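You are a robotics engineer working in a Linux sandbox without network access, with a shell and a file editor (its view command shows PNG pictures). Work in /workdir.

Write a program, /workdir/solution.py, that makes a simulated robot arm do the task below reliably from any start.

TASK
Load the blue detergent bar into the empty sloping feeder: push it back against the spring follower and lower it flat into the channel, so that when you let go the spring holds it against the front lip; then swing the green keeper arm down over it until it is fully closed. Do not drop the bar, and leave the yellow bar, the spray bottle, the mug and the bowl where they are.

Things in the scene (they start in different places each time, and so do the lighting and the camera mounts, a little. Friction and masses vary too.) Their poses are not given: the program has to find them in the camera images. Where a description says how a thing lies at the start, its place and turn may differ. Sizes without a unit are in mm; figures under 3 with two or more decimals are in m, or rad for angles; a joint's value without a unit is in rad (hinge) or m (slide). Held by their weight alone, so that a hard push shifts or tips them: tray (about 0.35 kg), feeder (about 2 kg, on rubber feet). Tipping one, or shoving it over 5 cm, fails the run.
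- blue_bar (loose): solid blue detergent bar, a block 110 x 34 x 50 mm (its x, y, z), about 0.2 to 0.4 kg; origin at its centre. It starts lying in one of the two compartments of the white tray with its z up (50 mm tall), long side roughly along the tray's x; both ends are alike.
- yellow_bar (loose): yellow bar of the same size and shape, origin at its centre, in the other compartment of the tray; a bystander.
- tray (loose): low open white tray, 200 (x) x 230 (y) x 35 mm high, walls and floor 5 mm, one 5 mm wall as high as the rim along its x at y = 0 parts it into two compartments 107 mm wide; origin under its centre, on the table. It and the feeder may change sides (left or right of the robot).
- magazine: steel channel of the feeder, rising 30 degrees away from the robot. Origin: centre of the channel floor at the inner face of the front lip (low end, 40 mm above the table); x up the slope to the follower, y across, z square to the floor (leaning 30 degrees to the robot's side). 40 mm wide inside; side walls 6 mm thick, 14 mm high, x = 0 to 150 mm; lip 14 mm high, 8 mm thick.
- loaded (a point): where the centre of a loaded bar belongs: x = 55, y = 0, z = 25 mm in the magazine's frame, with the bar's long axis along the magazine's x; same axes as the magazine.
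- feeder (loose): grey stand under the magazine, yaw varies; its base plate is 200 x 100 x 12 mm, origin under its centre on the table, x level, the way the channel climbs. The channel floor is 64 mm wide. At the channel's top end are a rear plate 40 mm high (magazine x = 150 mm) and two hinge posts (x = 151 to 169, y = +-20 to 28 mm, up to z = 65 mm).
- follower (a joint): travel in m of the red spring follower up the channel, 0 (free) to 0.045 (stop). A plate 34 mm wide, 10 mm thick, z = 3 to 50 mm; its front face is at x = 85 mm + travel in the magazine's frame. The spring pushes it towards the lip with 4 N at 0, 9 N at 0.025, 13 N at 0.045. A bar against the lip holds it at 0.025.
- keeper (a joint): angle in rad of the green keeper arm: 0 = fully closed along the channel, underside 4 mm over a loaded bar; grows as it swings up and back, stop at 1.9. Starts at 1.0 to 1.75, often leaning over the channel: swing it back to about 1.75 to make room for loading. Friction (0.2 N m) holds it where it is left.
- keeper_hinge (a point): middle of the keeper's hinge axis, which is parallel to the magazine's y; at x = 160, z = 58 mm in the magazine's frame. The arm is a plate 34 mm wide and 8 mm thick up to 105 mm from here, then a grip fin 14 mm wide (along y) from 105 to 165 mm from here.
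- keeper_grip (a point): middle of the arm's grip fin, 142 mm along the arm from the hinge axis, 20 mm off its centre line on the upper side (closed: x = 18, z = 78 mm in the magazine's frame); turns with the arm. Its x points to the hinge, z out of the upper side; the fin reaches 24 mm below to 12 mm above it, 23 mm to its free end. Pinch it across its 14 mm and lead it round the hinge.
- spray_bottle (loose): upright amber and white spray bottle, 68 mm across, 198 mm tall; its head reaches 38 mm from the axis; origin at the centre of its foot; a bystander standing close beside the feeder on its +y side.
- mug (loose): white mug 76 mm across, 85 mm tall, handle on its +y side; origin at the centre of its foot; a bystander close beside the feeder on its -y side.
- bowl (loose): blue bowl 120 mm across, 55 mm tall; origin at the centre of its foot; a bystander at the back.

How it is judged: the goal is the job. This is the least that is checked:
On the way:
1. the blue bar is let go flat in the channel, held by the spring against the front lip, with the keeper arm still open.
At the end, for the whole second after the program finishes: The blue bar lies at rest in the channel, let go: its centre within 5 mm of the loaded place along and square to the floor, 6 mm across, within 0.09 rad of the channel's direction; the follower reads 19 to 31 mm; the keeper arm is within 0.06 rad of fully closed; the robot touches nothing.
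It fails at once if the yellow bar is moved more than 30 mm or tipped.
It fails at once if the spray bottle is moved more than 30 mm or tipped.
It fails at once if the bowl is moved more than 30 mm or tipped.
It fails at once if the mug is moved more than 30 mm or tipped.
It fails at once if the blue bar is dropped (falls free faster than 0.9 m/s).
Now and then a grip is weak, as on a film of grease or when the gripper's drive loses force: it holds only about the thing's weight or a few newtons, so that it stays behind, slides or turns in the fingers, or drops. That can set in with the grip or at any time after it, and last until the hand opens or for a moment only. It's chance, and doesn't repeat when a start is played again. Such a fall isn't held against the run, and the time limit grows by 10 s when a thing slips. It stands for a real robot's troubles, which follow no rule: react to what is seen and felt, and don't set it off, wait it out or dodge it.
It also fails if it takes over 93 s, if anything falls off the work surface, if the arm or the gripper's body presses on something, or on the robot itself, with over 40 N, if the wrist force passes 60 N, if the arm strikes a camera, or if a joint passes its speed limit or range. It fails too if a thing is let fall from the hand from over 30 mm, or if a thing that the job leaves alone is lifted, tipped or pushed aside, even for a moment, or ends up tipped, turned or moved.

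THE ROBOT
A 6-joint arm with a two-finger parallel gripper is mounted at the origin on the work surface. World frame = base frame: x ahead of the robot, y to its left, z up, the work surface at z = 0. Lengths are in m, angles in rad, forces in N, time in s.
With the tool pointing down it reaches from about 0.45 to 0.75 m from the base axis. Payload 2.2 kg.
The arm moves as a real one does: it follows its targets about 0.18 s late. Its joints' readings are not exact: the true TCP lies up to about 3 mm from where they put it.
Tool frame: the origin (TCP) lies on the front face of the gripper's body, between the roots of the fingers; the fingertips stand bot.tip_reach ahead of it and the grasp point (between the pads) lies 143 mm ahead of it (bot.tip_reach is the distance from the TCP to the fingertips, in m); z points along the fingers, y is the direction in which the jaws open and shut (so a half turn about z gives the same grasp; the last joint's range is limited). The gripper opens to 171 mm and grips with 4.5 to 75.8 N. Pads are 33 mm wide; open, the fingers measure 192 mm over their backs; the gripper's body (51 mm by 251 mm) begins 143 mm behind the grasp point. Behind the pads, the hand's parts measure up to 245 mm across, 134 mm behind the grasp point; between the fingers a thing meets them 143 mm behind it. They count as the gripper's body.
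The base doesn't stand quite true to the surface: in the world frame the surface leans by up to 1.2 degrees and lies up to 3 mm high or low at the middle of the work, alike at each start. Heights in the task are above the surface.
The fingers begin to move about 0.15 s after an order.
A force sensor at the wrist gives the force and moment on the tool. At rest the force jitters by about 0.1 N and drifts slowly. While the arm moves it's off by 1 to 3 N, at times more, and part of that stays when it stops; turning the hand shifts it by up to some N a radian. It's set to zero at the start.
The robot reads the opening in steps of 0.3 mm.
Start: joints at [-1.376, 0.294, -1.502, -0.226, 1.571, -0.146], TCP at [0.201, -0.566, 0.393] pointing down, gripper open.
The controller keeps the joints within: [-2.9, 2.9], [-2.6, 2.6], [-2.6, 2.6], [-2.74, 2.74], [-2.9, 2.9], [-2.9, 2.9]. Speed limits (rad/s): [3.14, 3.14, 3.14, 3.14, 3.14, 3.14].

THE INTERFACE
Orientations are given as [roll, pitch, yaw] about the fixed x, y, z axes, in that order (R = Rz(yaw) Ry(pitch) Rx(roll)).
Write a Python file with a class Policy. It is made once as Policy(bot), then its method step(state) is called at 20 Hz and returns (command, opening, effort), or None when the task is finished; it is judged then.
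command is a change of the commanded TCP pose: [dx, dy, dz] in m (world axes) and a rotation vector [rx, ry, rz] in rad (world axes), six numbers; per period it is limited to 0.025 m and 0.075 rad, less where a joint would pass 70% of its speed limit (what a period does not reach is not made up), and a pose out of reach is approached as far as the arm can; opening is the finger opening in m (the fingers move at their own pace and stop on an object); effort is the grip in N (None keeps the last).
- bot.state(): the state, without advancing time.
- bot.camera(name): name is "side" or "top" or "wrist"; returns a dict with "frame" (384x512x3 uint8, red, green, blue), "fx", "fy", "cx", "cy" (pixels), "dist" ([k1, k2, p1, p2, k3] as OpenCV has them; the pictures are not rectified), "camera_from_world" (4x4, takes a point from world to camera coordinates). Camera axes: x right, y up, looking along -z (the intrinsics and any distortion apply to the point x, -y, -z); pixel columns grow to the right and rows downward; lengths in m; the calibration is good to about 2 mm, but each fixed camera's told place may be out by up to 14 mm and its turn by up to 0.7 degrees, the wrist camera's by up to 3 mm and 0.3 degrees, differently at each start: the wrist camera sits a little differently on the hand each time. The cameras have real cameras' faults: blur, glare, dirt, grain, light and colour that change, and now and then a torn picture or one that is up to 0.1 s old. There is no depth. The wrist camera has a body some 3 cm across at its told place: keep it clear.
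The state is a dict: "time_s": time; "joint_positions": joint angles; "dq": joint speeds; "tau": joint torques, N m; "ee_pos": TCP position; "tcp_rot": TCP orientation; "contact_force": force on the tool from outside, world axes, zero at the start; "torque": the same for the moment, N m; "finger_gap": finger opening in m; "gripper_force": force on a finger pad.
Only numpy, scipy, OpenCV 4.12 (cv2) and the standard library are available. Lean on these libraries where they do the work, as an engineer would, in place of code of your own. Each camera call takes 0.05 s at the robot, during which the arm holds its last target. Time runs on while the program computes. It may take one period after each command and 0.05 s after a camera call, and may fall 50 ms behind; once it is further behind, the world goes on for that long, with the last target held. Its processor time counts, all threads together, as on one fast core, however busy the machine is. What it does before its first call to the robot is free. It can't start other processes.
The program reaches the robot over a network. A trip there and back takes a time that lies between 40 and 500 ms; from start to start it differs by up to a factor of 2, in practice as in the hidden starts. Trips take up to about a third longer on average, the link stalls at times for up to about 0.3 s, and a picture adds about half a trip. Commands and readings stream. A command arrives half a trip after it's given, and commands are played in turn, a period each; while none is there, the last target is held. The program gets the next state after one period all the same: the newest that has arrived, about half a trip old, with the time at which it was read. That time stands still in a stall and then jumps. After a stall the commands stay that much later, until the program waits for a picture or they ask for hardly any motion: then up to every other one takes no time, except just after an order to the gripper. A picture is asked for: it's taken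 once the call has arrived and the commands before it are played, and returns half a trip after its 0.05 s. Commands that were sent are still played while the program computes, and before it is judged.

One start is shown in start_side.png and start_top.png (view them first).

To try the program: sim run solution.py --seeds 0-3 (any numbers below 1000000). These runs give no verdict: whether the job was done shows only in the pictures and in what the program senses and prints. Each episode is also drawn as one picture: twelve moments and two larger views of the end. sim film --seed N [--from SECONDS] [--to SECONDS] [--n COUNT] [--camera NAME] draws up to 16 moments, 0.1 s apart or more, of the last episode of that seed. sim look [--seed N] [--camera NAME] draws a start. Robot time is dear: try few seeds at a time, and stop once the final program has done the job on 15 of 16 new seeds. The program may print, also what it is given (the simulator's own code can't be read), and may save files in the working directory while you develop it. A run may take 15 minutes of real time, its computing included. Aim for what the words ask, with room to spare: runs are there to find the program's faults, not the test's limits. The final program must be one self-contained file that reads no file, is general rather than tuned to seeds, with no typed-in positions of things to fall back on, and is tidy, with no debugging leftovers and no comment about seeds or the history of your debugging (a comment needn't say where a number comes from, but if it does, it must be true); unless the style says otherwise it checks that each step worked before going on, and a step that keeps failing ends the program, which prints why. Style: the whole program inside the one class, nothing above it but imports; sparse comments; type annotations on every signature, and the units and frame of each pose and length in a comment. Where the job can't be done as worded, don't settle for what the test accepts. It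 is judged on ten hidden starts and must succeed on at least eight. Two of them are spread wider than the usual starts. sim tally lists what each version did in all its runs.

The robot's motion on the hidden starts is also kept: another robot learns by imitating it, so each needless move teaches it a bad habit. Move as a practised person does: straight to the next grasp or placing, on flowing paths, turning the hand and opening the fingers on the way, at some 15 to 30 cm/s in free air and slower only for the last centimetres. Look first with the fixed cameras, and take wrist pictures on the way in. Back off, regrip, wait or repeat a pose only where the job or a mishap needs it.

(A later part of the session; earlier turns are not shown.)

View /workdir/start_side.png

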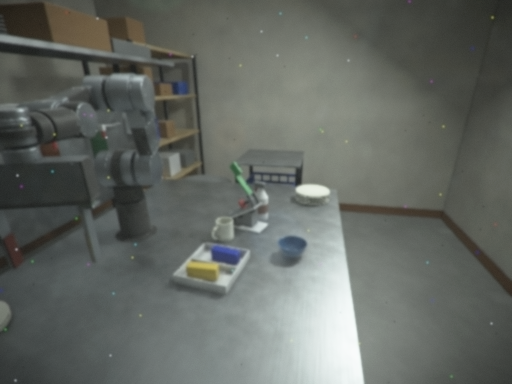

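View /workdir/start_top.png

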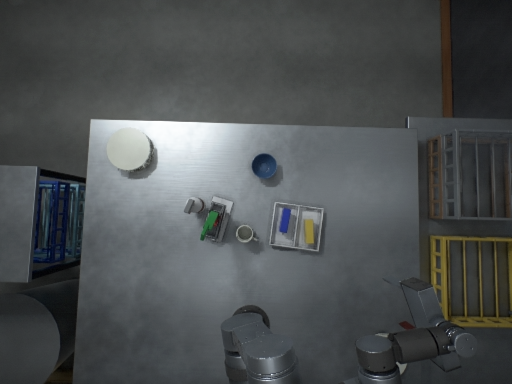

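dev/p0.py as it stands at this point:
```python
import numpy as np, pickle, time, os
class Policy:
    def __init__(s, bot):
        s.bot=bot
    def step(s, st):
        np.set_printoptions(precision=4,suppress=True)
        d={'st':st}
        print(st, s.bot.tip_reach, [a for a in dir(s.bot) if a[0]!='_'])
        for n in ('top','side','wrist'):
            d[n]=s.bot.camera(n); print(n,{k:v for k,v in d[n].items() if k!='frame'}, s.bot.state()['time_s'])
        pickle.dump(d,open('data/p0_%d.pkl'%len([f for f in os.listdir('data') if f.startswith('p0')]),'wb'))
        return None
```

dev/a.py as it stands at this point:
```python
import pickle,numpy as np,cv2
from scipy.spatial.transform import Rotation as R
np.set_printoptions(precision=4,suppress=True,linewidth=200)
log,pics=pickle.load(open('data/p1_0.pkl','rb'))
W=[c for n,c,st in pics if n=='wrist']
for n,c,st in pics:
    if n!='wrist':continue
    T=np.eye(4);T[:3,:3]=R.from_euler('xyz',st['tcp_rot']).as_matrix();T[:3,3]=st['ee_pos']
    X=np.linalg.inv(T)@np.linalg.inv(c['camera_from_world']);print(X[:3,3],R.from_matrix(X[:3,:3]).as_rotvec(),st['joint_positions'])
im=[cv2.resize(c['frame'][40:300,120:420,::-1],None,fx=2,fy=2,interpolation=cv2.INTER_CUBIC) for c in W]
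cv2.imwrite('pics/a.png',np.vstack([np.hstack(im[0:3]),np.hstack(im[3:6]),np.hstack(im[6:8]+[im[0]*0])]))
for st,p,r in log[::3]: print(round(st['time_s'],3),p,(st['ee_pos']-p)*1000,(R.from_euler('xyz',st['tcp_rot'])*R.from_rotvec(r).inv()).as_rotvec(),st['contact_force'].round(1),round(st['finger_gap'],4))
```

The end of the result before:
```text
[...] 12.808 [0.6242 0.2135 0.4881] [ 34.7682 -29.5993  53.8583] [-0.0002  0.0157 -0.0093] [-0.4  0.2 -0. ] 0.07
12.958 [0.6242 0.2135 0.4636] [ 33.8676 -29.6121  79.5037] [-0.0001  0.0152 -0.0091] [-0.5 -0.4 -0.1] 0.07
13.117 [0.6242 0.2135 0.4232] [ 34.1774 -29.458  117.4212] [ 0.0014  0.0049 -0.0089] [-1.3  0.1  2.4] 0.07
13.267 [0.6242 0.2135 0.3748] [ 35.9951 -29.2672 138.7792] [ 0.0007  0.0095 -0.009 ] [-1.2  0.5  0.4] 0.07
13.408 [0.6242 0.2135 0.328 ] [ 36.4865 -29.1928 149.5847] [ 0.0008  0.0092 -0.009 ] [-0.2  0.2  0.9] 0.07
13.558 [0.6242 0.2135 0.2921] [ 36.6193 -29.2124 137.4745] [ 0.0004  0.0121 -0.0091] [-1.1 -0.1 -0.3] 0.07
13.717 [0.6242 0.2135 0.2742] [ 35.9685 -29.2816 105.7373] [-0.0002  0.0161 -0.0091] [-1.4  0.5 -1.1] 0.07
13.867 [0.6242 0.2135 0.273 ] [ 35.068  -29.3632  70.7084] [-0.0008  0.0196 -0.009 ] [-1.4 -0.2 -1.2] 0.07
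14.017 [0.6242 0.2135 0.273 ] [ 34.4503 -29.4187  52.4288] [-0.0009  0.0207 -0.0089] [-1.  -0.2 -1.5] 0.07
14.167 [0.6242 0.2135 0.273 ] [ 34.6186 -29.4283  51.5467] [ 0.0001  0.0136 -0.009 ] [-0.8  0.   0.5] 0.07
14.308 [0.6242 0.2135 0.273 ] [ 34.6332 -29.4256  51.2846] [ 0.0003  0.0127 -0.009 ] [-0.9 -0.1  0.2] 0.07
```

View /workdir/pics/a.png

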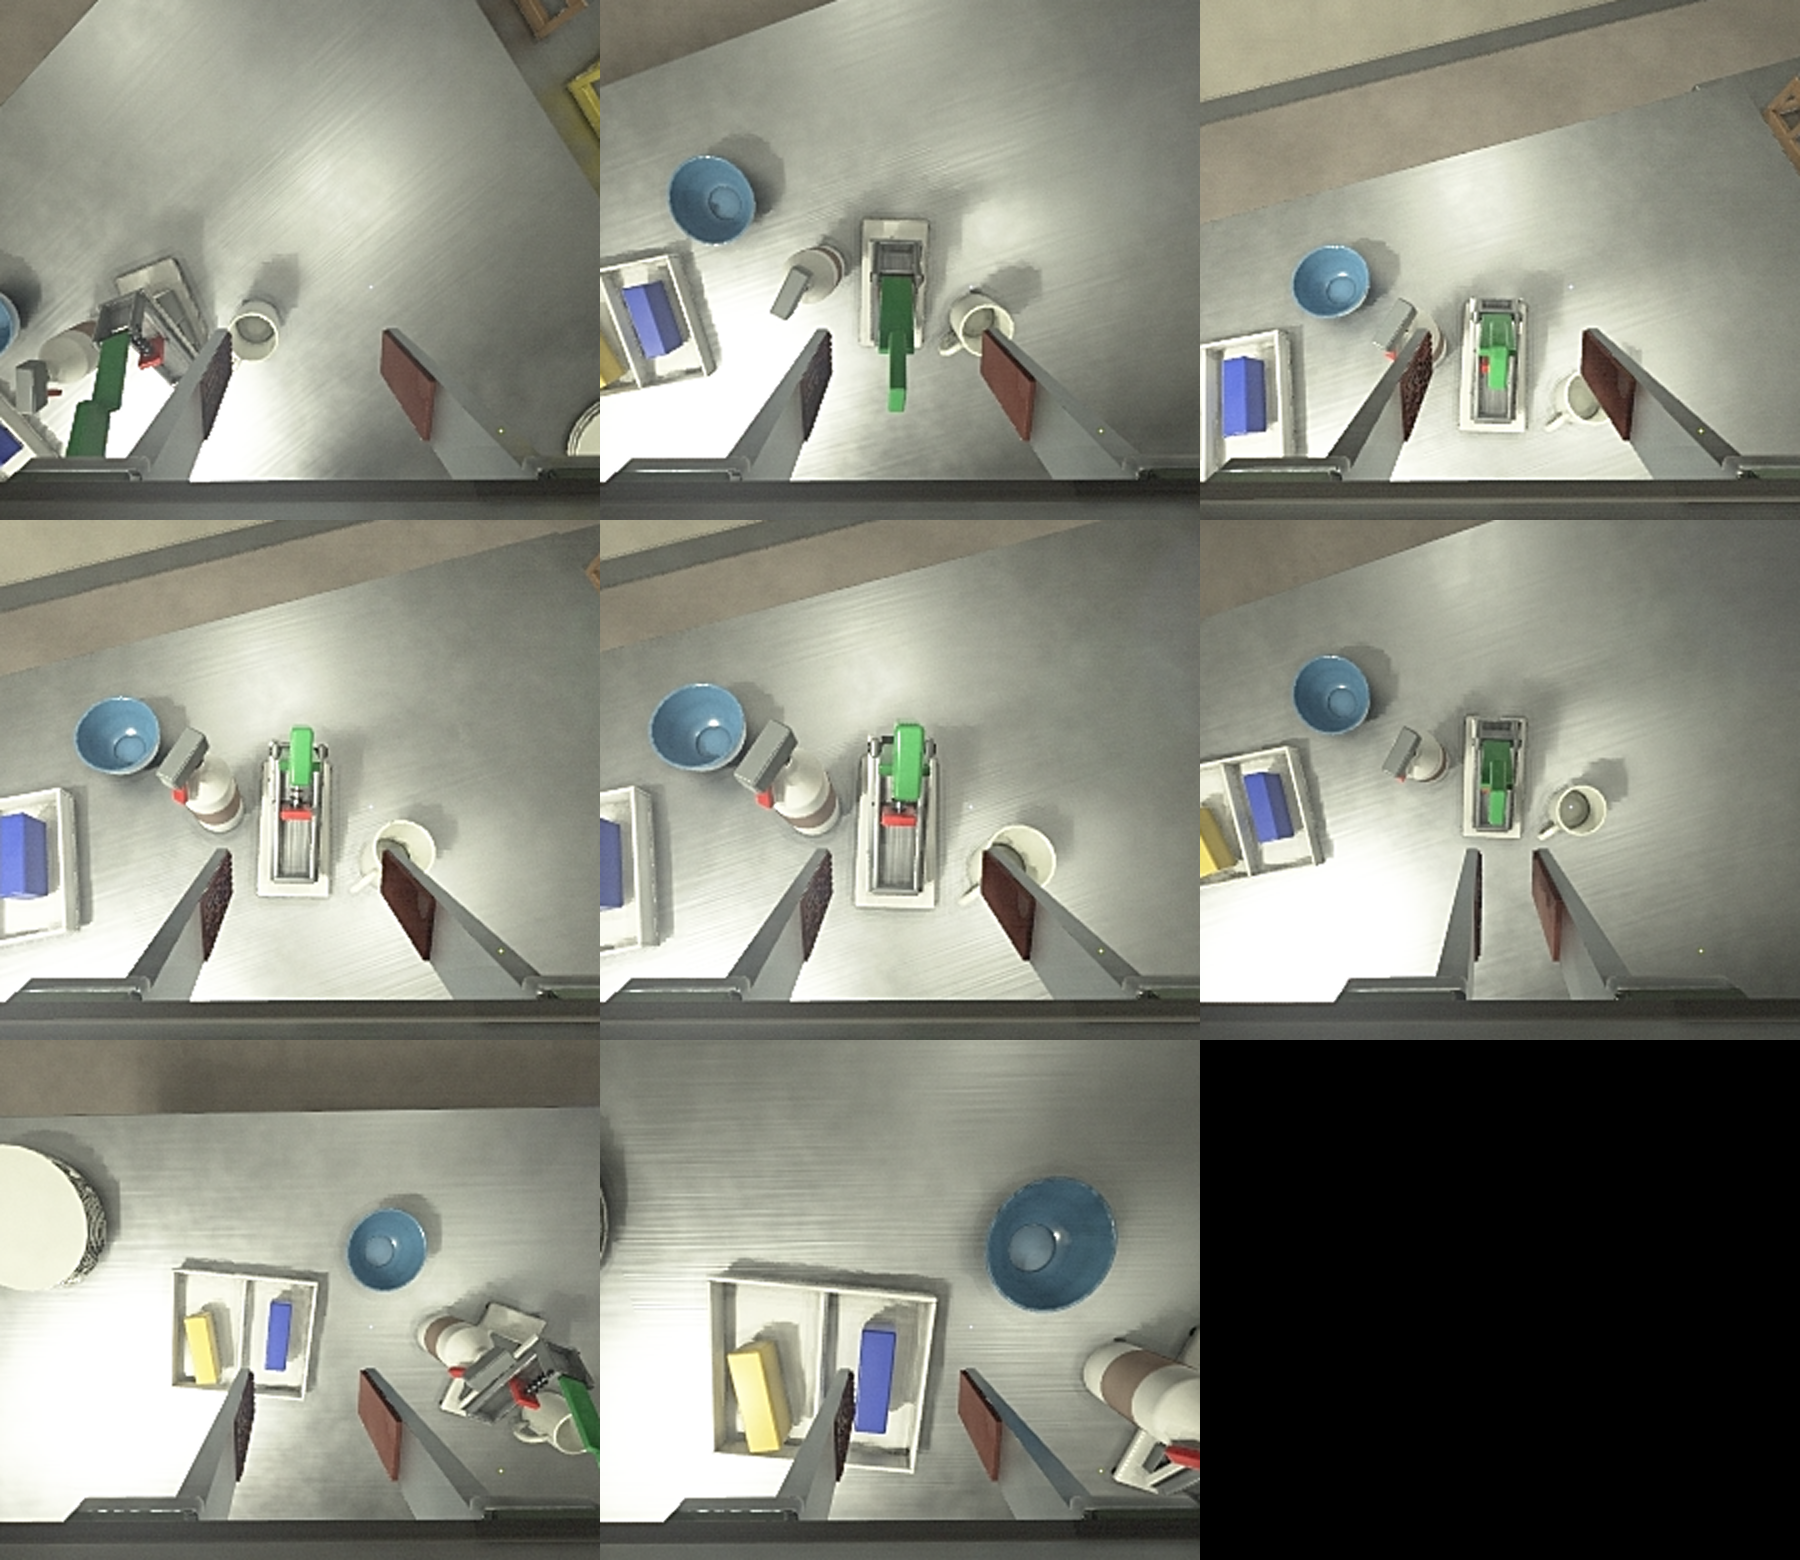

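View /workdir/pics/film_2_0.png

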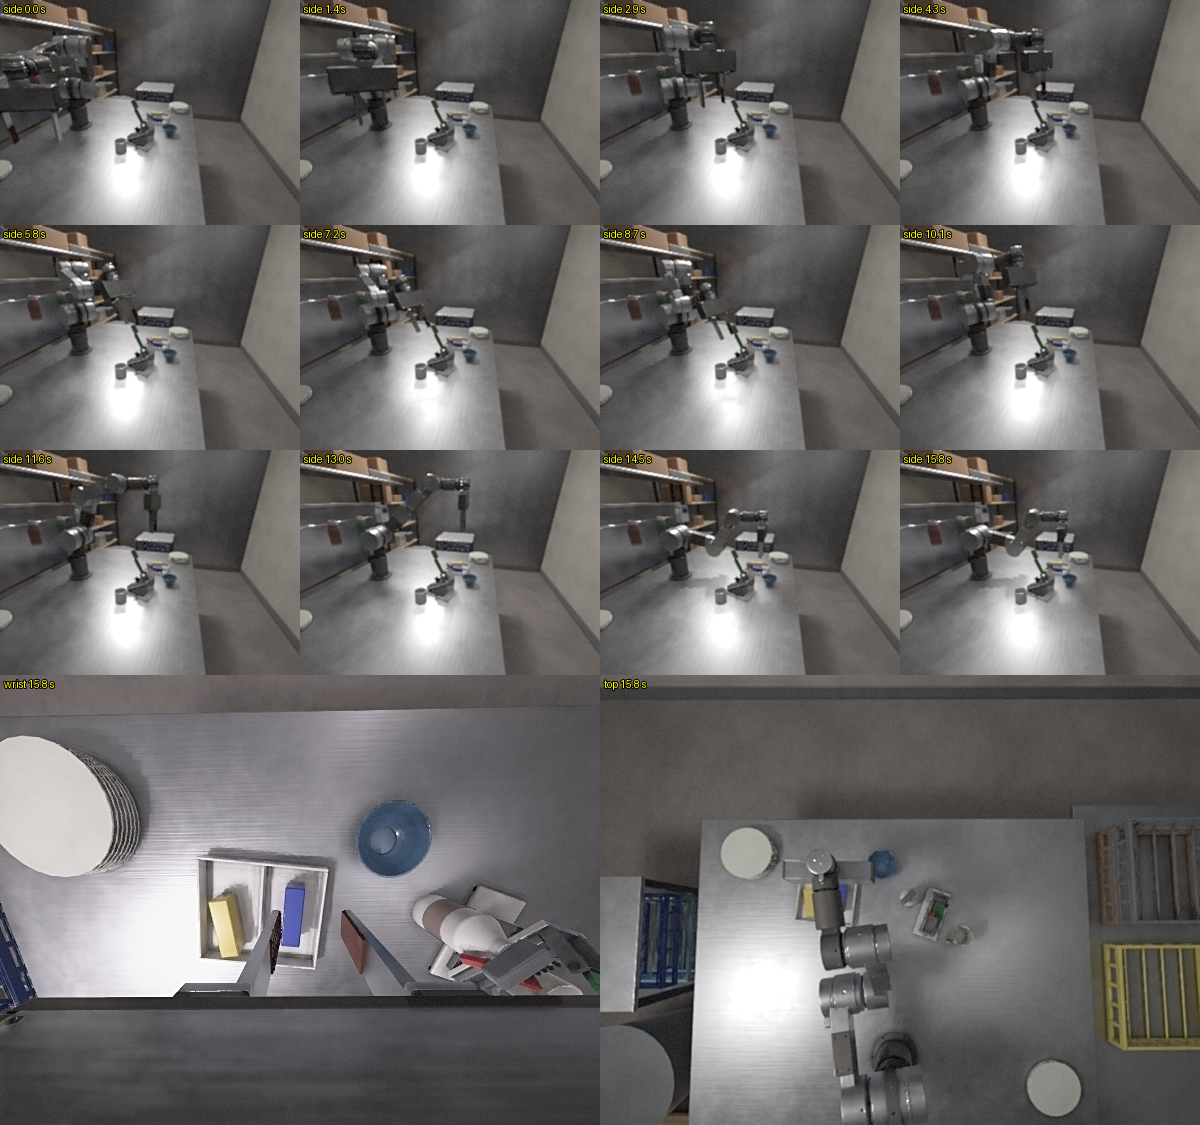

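```bash
cd /workdir; cat > dev/kin.py <<'E'
import pickle,numpy as np
from scipy.spatial.transform import Rotation as R
from scipy.optimize import least_squares
np.set_printoptions(precision=5,suppress=True,linewidth=200)
log,pics=pickle.load(open('data/p1_0.pkl','rb'))
Q=np.array([s['joint_positions'] for s,_,_ in log]);P=np.array([s['ee_pos'] for s,_,_ in log]);RR=R.from_euler('xyz',[s['tcp_rot'] for s,_,_ in log])
import itertools
def fk(q,x,sg):
    d1,a2,a3,d4,d5,d6,o1,o6=x
    Rz=lambda a:R.from_euler('z',a); Ry=lambda a:R.from_euler('y',a)
    r1=Rz(q[:,0]+o1); r2=r1*Ry(q[:,1]); r3=r2*Ry(-q[:,2]); r4=r3*Ry(q[:,3]); r5=r4*Rz(sg[0]*q[:,4]); r6=r5*Ry(sg[1]*q[:,5]+o6)
    p=np.array([0,0,d1])+r2.apply([0,0,a2])+r3.apply([0,0,a3])+r1.apply([0,d4,0])+r4.apply([0,0,d5])+r5.apply([0,sg[2]*d6,0])
    return p,r6*R.from_euler('x',-sg[2]*np.pi/2)
for sg in itertools.product([1,-1],repeat=3):
  for o6 in (0,1.57,3.14,-1.57):
    def res(x):
        p,r=fk(Q,x,sg); return np.r_[(p-P).ravel(),0.2*(r*RR.inv()).as_rotvec().ravel()]
    s=least_squares(res,[.15,.3,.3,.12,.1,.2,0,o6])
    if s.cost<0.01: print(sg,s.x,s.cost,abs(s.fun).max(), fk(np.array([[-1.376, 0.294, -1.502, -0.226, 1.571, -0.146]]),s.x,sg)[0])
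E
python3 dev/kin.py
```

```text
(1, -1, -1) [ 0.31922  0.31466  0.28718  0.08745  0.22244  0.16347  0.      -1.5708 ] 4.310858403941813e-30 3.3306690738754696e-16 [[ 0.20075 -0.56552  0.39296]]
(1, -1, -1) [ 0.31922  0.31466  0.28718  0.08745  0.22244  0.16347 -0.      -1.5708 ] 9.900419243996999e-26 2.9531932455029164e-14 [[ 0.20075 -0.56552  0.39296]]
(1, -1, -1) [0.31922 0.31466 0.28718 0.08745 0.22244 0.16347 0.      4.71239] 5.206159074881936e-30 4.440892098500626e-16 [[ 0.20075 -0.56552  0.39296]]
(1, -1, -1) [ 0.31922  0.31466  0.28718  0.08745  0.22244  0.16347 -0.      -1.5708 ] 3.146338181201153e-19 1.0660650140437156e-10 [[ 0.20075 -0.56552  0.39296]]
```

```bash
cd /workdir; sed -i '/print(st/d; s/; print(n,.*//' dev/p0.py; sim run dev/p0.py --seeds 1-11 | grep -v peaks; cat > dev/a.py <<'E'
import pickle,numpy as np,cv2,glob
D=[pickle.load(open(f,'rb')) for f in sorted(glob.glob('data/p0_*'))]
print(len(D))
for n,sl,o in(('top',np.s_[140:280,150:370],'a'),('side',np.s_[140:310,140:360],'b')):
    im=[cv2.resize(d[n]['frame'][sl][...,::-1],None,fx=2.5,fy=2.5,interpolation=cv2.INTER_CUBIC) for d in D]
    im+=[im[0]*0]*(-len(im)%3)
    cv2.imwrite(f'pics/{o}.png',np.vstack([np.hstack(im[i:i+3]) for i in range(0,len(im),3)]))
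for d in D: print([(round(d[n]['fx']),d[n]['dist'].round(3).tolist(),np.linalg.inv(d[n]['camera_from_world'])[:3,3].round(3).tolist()) for n in ('top','side','wrist')],d['st']['ee_pos'].round(4))
E
python3 dev/a.py
```

View /workdir/pics/a.png

View /workdir/pics/b.png

```text
seed 1: ran (1.66 s)
seed 2: ran (1.84 s)
seed 3: ran (1.69 s)
seed 4: ran (1.71 s)
seed 5: ran (1.82 s)
seed 6: ran (1.75 s)
seed 7: ran (1.72 s)
seed 8: ran (1.74 s)
seed 9: ran (1.72 s)
seed 10: ran (1.72 s)
seed 11: ran (1.82 s)
11 run
12
[(280, [0.0, 0.0, 0.0, 0.0, 0.0], [0.507, -0.001, 1.329]), (280, [0.0, 0.0, 0.0, 0.0, 0.0], [0.813, -1.049, 0.631]), (186, [0.0, 0.0, 0.0, 0.0, 0.0], [0.24, -0.64, 0.465])] [ 0.2    -0.5629  0.3817]
[(280, [0.0, 0.0, 0.0, 0.0, 0.0], [0.51, 0.01, 1.357]), (280, [0.0, 0.0, 0.0, 0.0, 0.0], [0.792, -1.018, 0.635]), (186, [0.0, 0.0, 0.0, 0.0, 0.0], [0.24, -0.64, 0.465])] [ 0.2001 -0.5629  0.3817]
[(280, [0.0, 0.0, 0.0, 0.0, 0.0], [0.499, 0.014, 1.352]), (280, [0.0, 0.0, 0.0, 0.0, 0.0], [0.824, -1.03, 0.651]), (186, [0.0, 0.0, 0.0, 0.0, 0.0], [0.24, -0.64, 0.465])] [ 0.2001 -0.5629  0.3817]
[(280, [0.0, 0.0, 0.0, 0.0, 0.0], [0.486, 0.002, 1.357]), (280, [0.0, 0.0, 0.0, 0.0, 0.0], [0.822, -1.051, 0.682]), (186, [0.0, 0.0, 0.0, 0.0, 0.0], [0.24, -0.64, 0.465])] [ 0.2001 -0.5629  0.3817]
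[(280, [0.0, 0.0, 0.0, 0.0, 0.0], [0.497, 0.025, 1.36]), (280, [0.0, 0.0, 0.0, 0.0, 0.0], [0.811, -1.027, 0.671]), (186, [0.0, 0.0, 0.0, 0.0, 0.0], [0.24, -0.64, 0.465])] [ 0.2001 -0.5629  0.3817]
[(280, [0.0, 0.0, 0.0, 0.0, 0.0], [0.478, 0.012, 1.344]), (280, [0.0, 0.0, 0.0, 0.0, 0.0], [0.812, -1.035, 0.647]), (186, [0.0, 0.0, 0.0, 0.0, 0.0], [0.24, -0.64, 0.465])] [ 0.2    -0.5629  0.3817]
[(280, [0.0, 0.0, 0.0, 0.0, 0.0], [0.483, -0.001, 1.342]), (280, [0.0, 0.0, 0.0, 0.0, 0.0], [0.827, -1.066, 0.662]), (186, [0.0, 0.0, 0.0, 0.0, 0.0], [0.24, -0.64, 0.465])] [ 0.2    -0.5629  0.3817]
[(280, [0.0, 0.0, 0.0, 0.0, 0.0], [0.495, 0.021, 1.332]), (280, [0.0, 0.0, 0.0, 0.0, 0.0], [0.79, -1.038, 0.655]), (186, [0.0, 0.0, 0.0, 0.0, 0.0], [0.24, -0.64, 0.465])] [ 0.2001 -0.5629  0.3817]
[(280, [0.0, 0.0, 0.0, 0.0, 0.0], [0.518, -0.003, 1.341]), (280, [0.0, 0.0, 0.0, 0.0, 0.0], [0.809, -1.039, 0.651]), (186, [0.0, 0.0, 0.0, 0.0, 0.0], [0.24, -0.64, 0.465])] [ 0.2    -0.5629  0.3817]
[(280, [0.0, 0.0, 0.0, 0.0, 0.0], [0.476, -0.001, 1.329]), (280, [0.0, 0.0, 0.0, 0.0, 0.0], [0.793, -1.048, 0.655]), (186, [0.0, 0.0, 0.0, 0.0, 0.0], [0.24, -0.64, 0.465])] [ 0.2    -0.5629  0.3817]
[(280, [0.0, 0.0, 0.0, 0.0, 0.0], [0.514, 0.015, 1.347]), (280, [0.0, 0.0, 0.0, 0.0, 0.0], [0.824, -1.05, 0.676]), (186, [0.0, 0.0, 0.0, 0.0, 0.0], [0.24, -0.64, 0.465])] [ 0.2    -0.5629  0.3817]
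[(280, [0.0, 0.0, 0.0, 0.0, 0.0], [0.521, -0.002, 1.355]), (280, [0.0, 0.0, 0.0, 0.0, 0.0], [0.826, -1.021, 0.674]), (186, [0.0, 0.0, 0.0, 0.0, 0.0], [0.24, -0.64, 0.465])] [ 0.2    -0.5629  0.3817]
```

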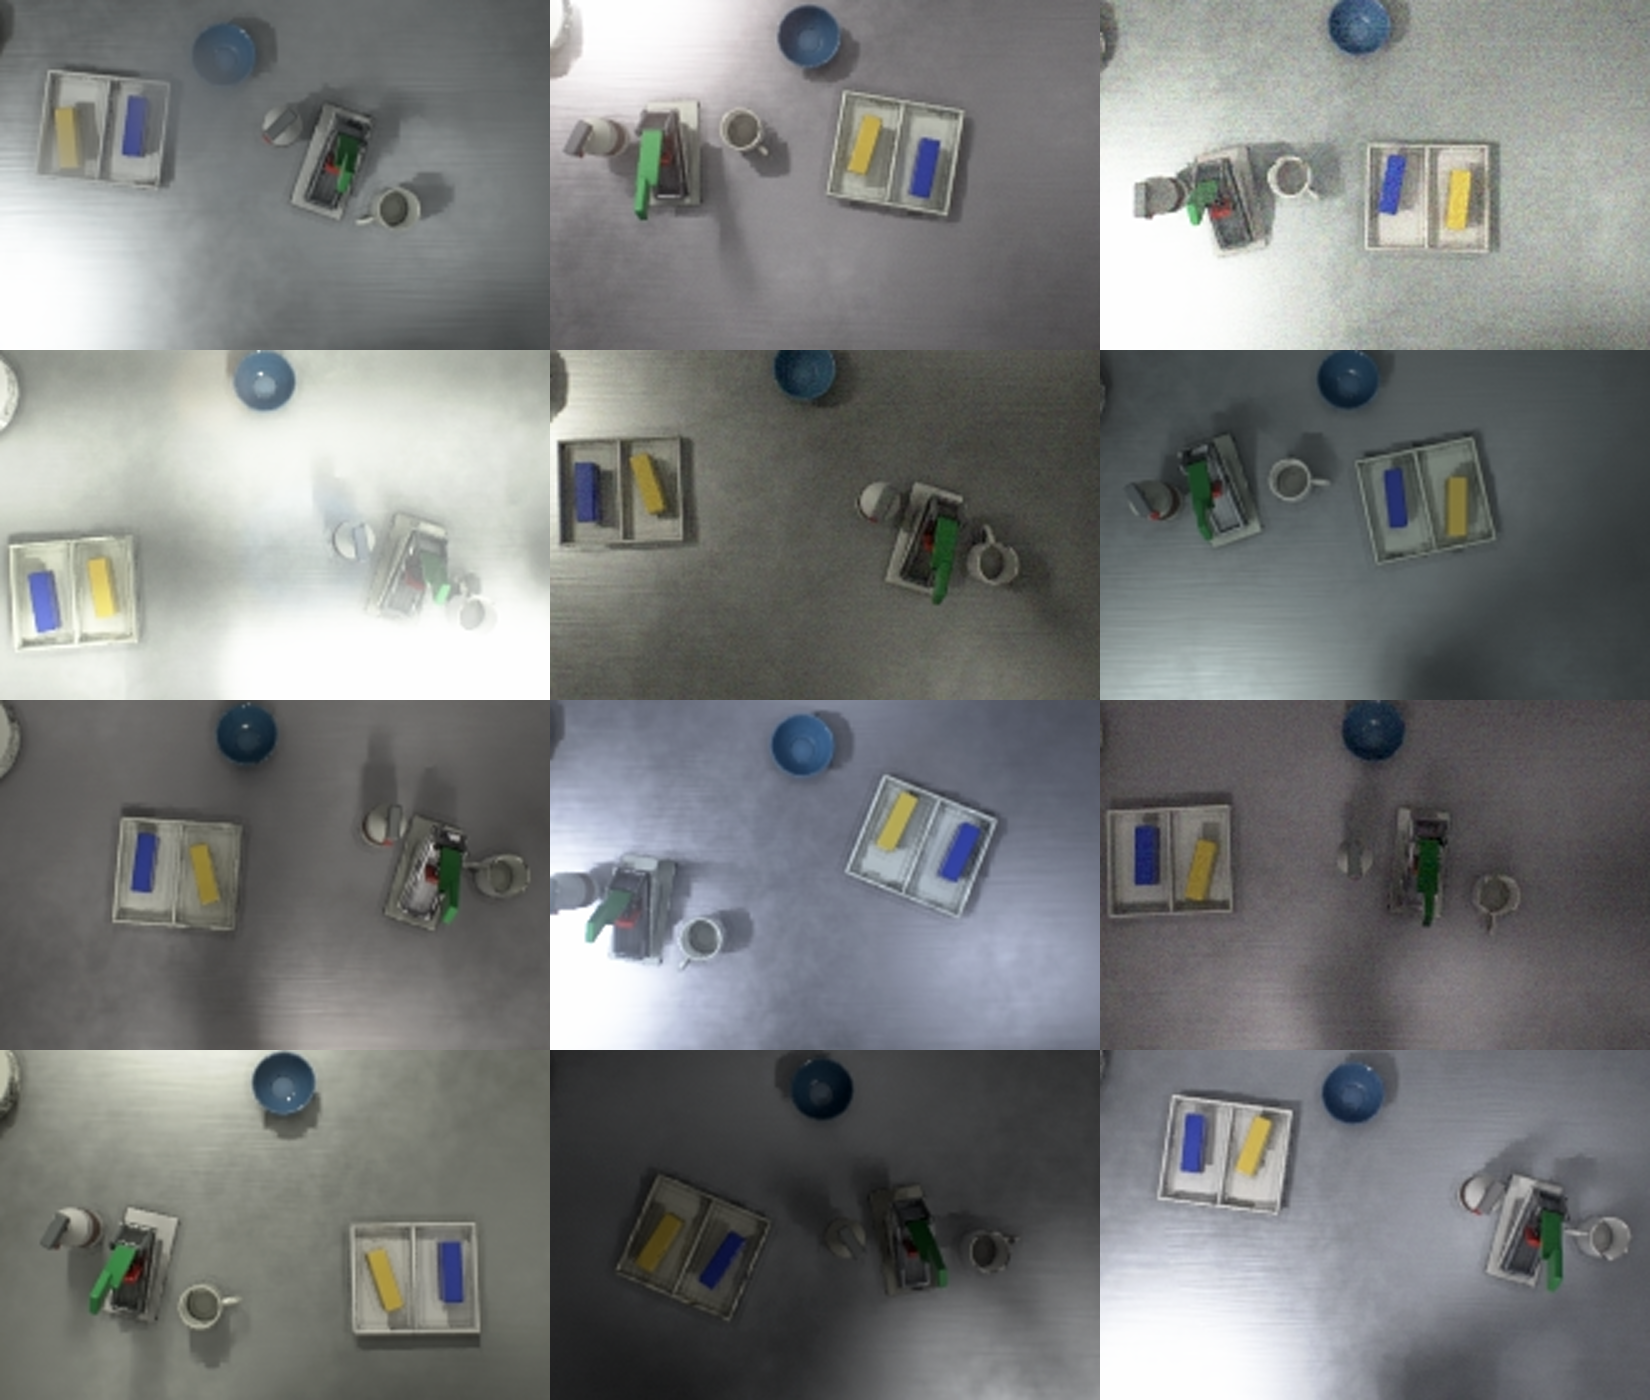

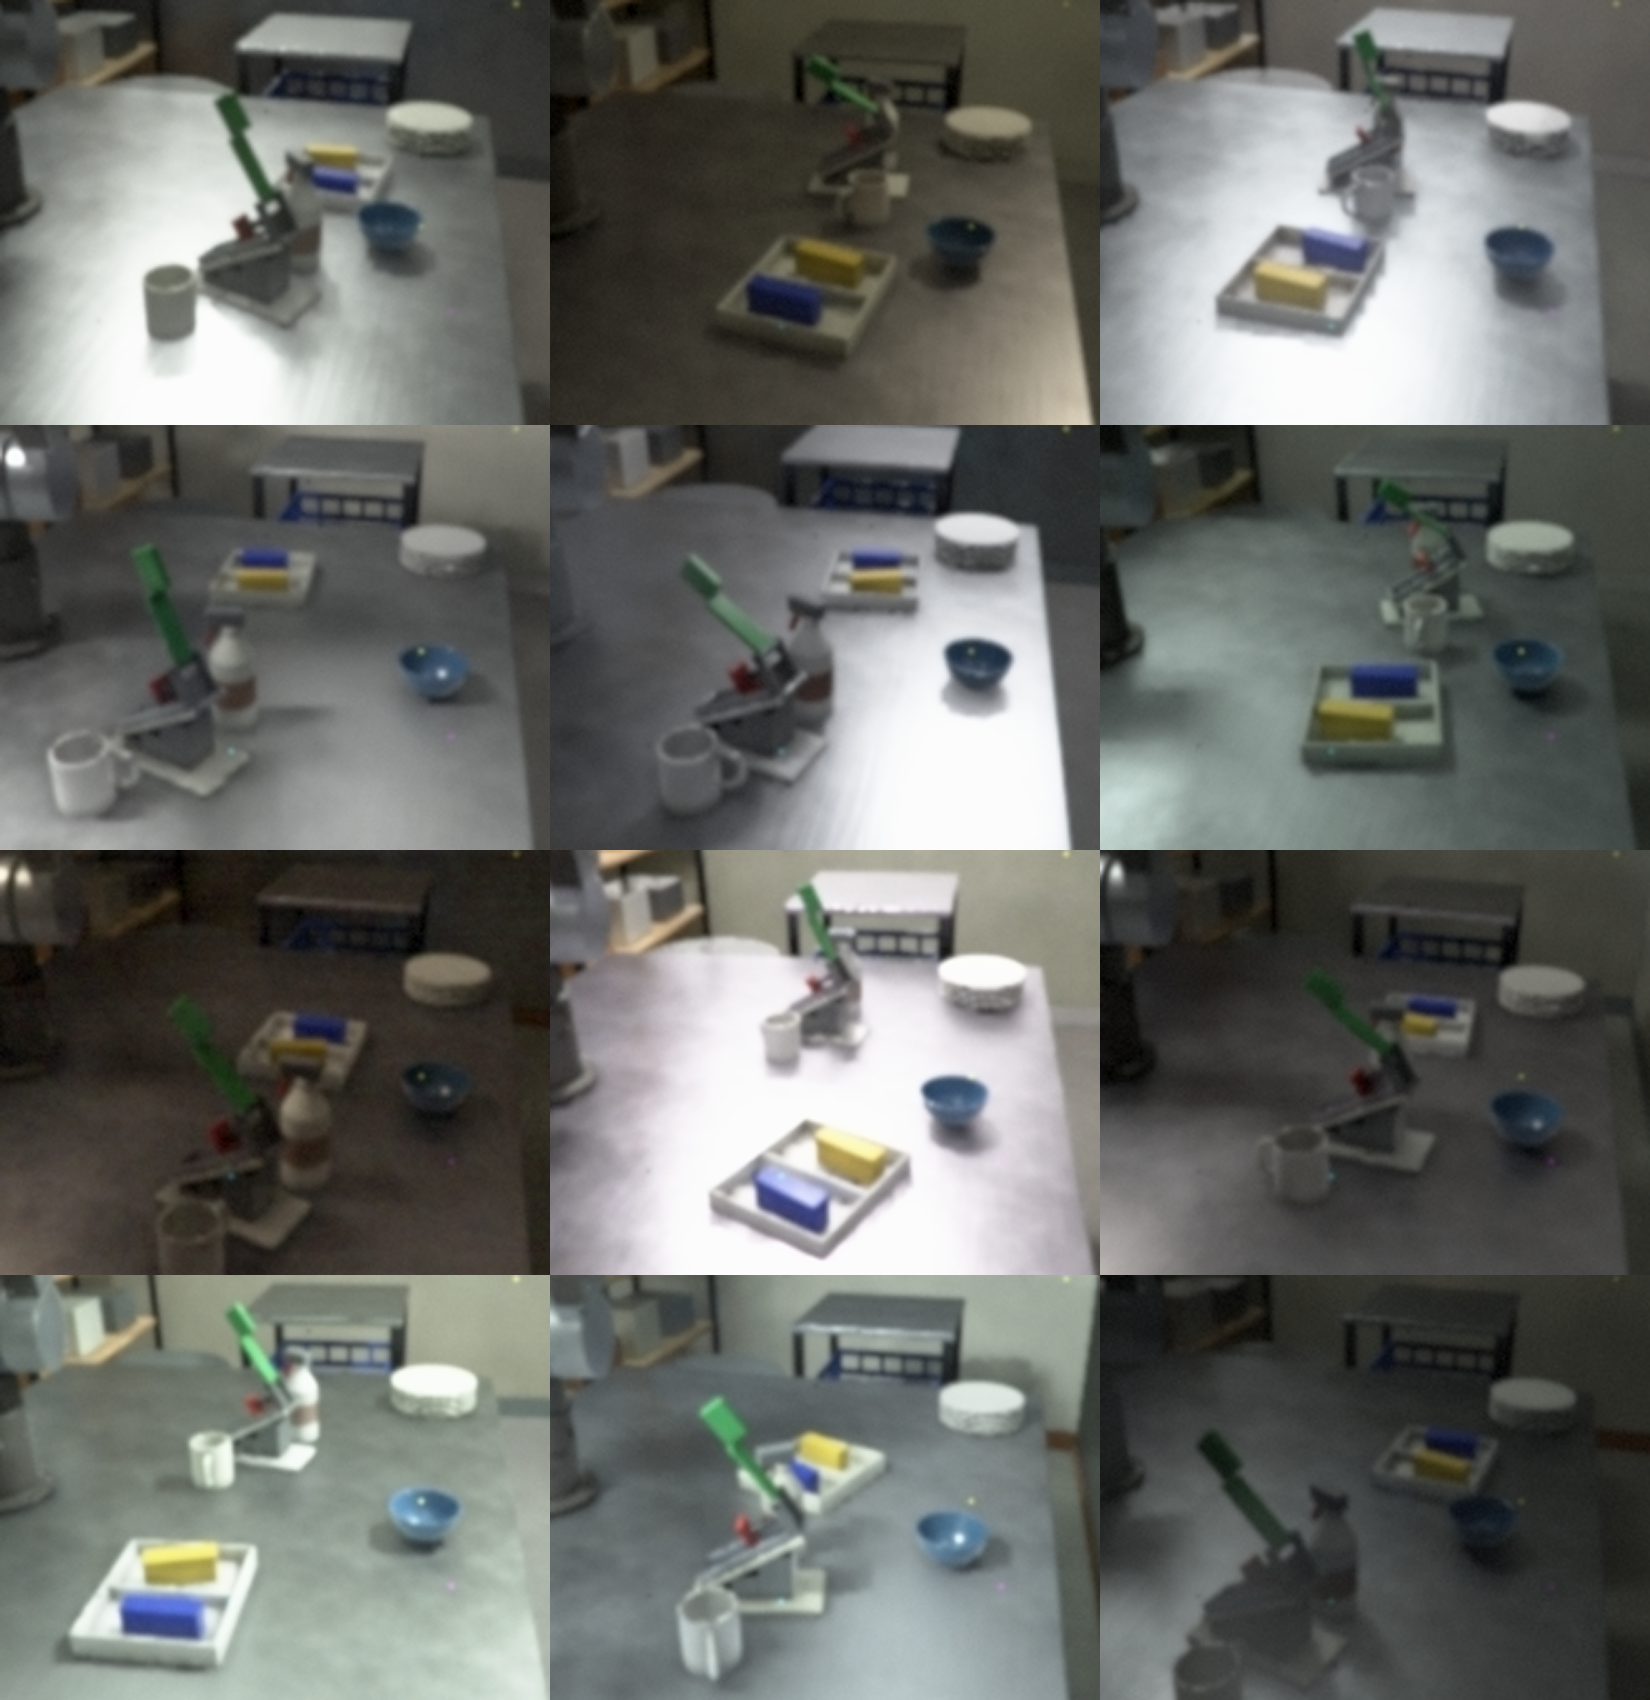

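```bash
cd /workdir; cat > dev/a.py <<'E'
import pickle,numpy as np,cv2
log,pics=pickle.load(open('data/p1_0.pkl','rb'))
W=[c for n,c,st in pics if n=='wrist']
cs=[(0,195,215),(1,268,185),(4,268,190),(6,378,205),(2,268,220),(3,268,190)]
im=[cv2.resize(W[i]['frame'][v-65:v+65,u-50:u+50,::-1],None,fx=6,fy=6,interpolation=cv2.INTER_CUBIC) for i,u,v in cs]
cv2.imwrite('pics/a.png',np.vstack([np.hstack(im[0:3]),np.hstack(im[3:6])]))
E
python3 dev/a.py
```

View /workdir/pics/a.png

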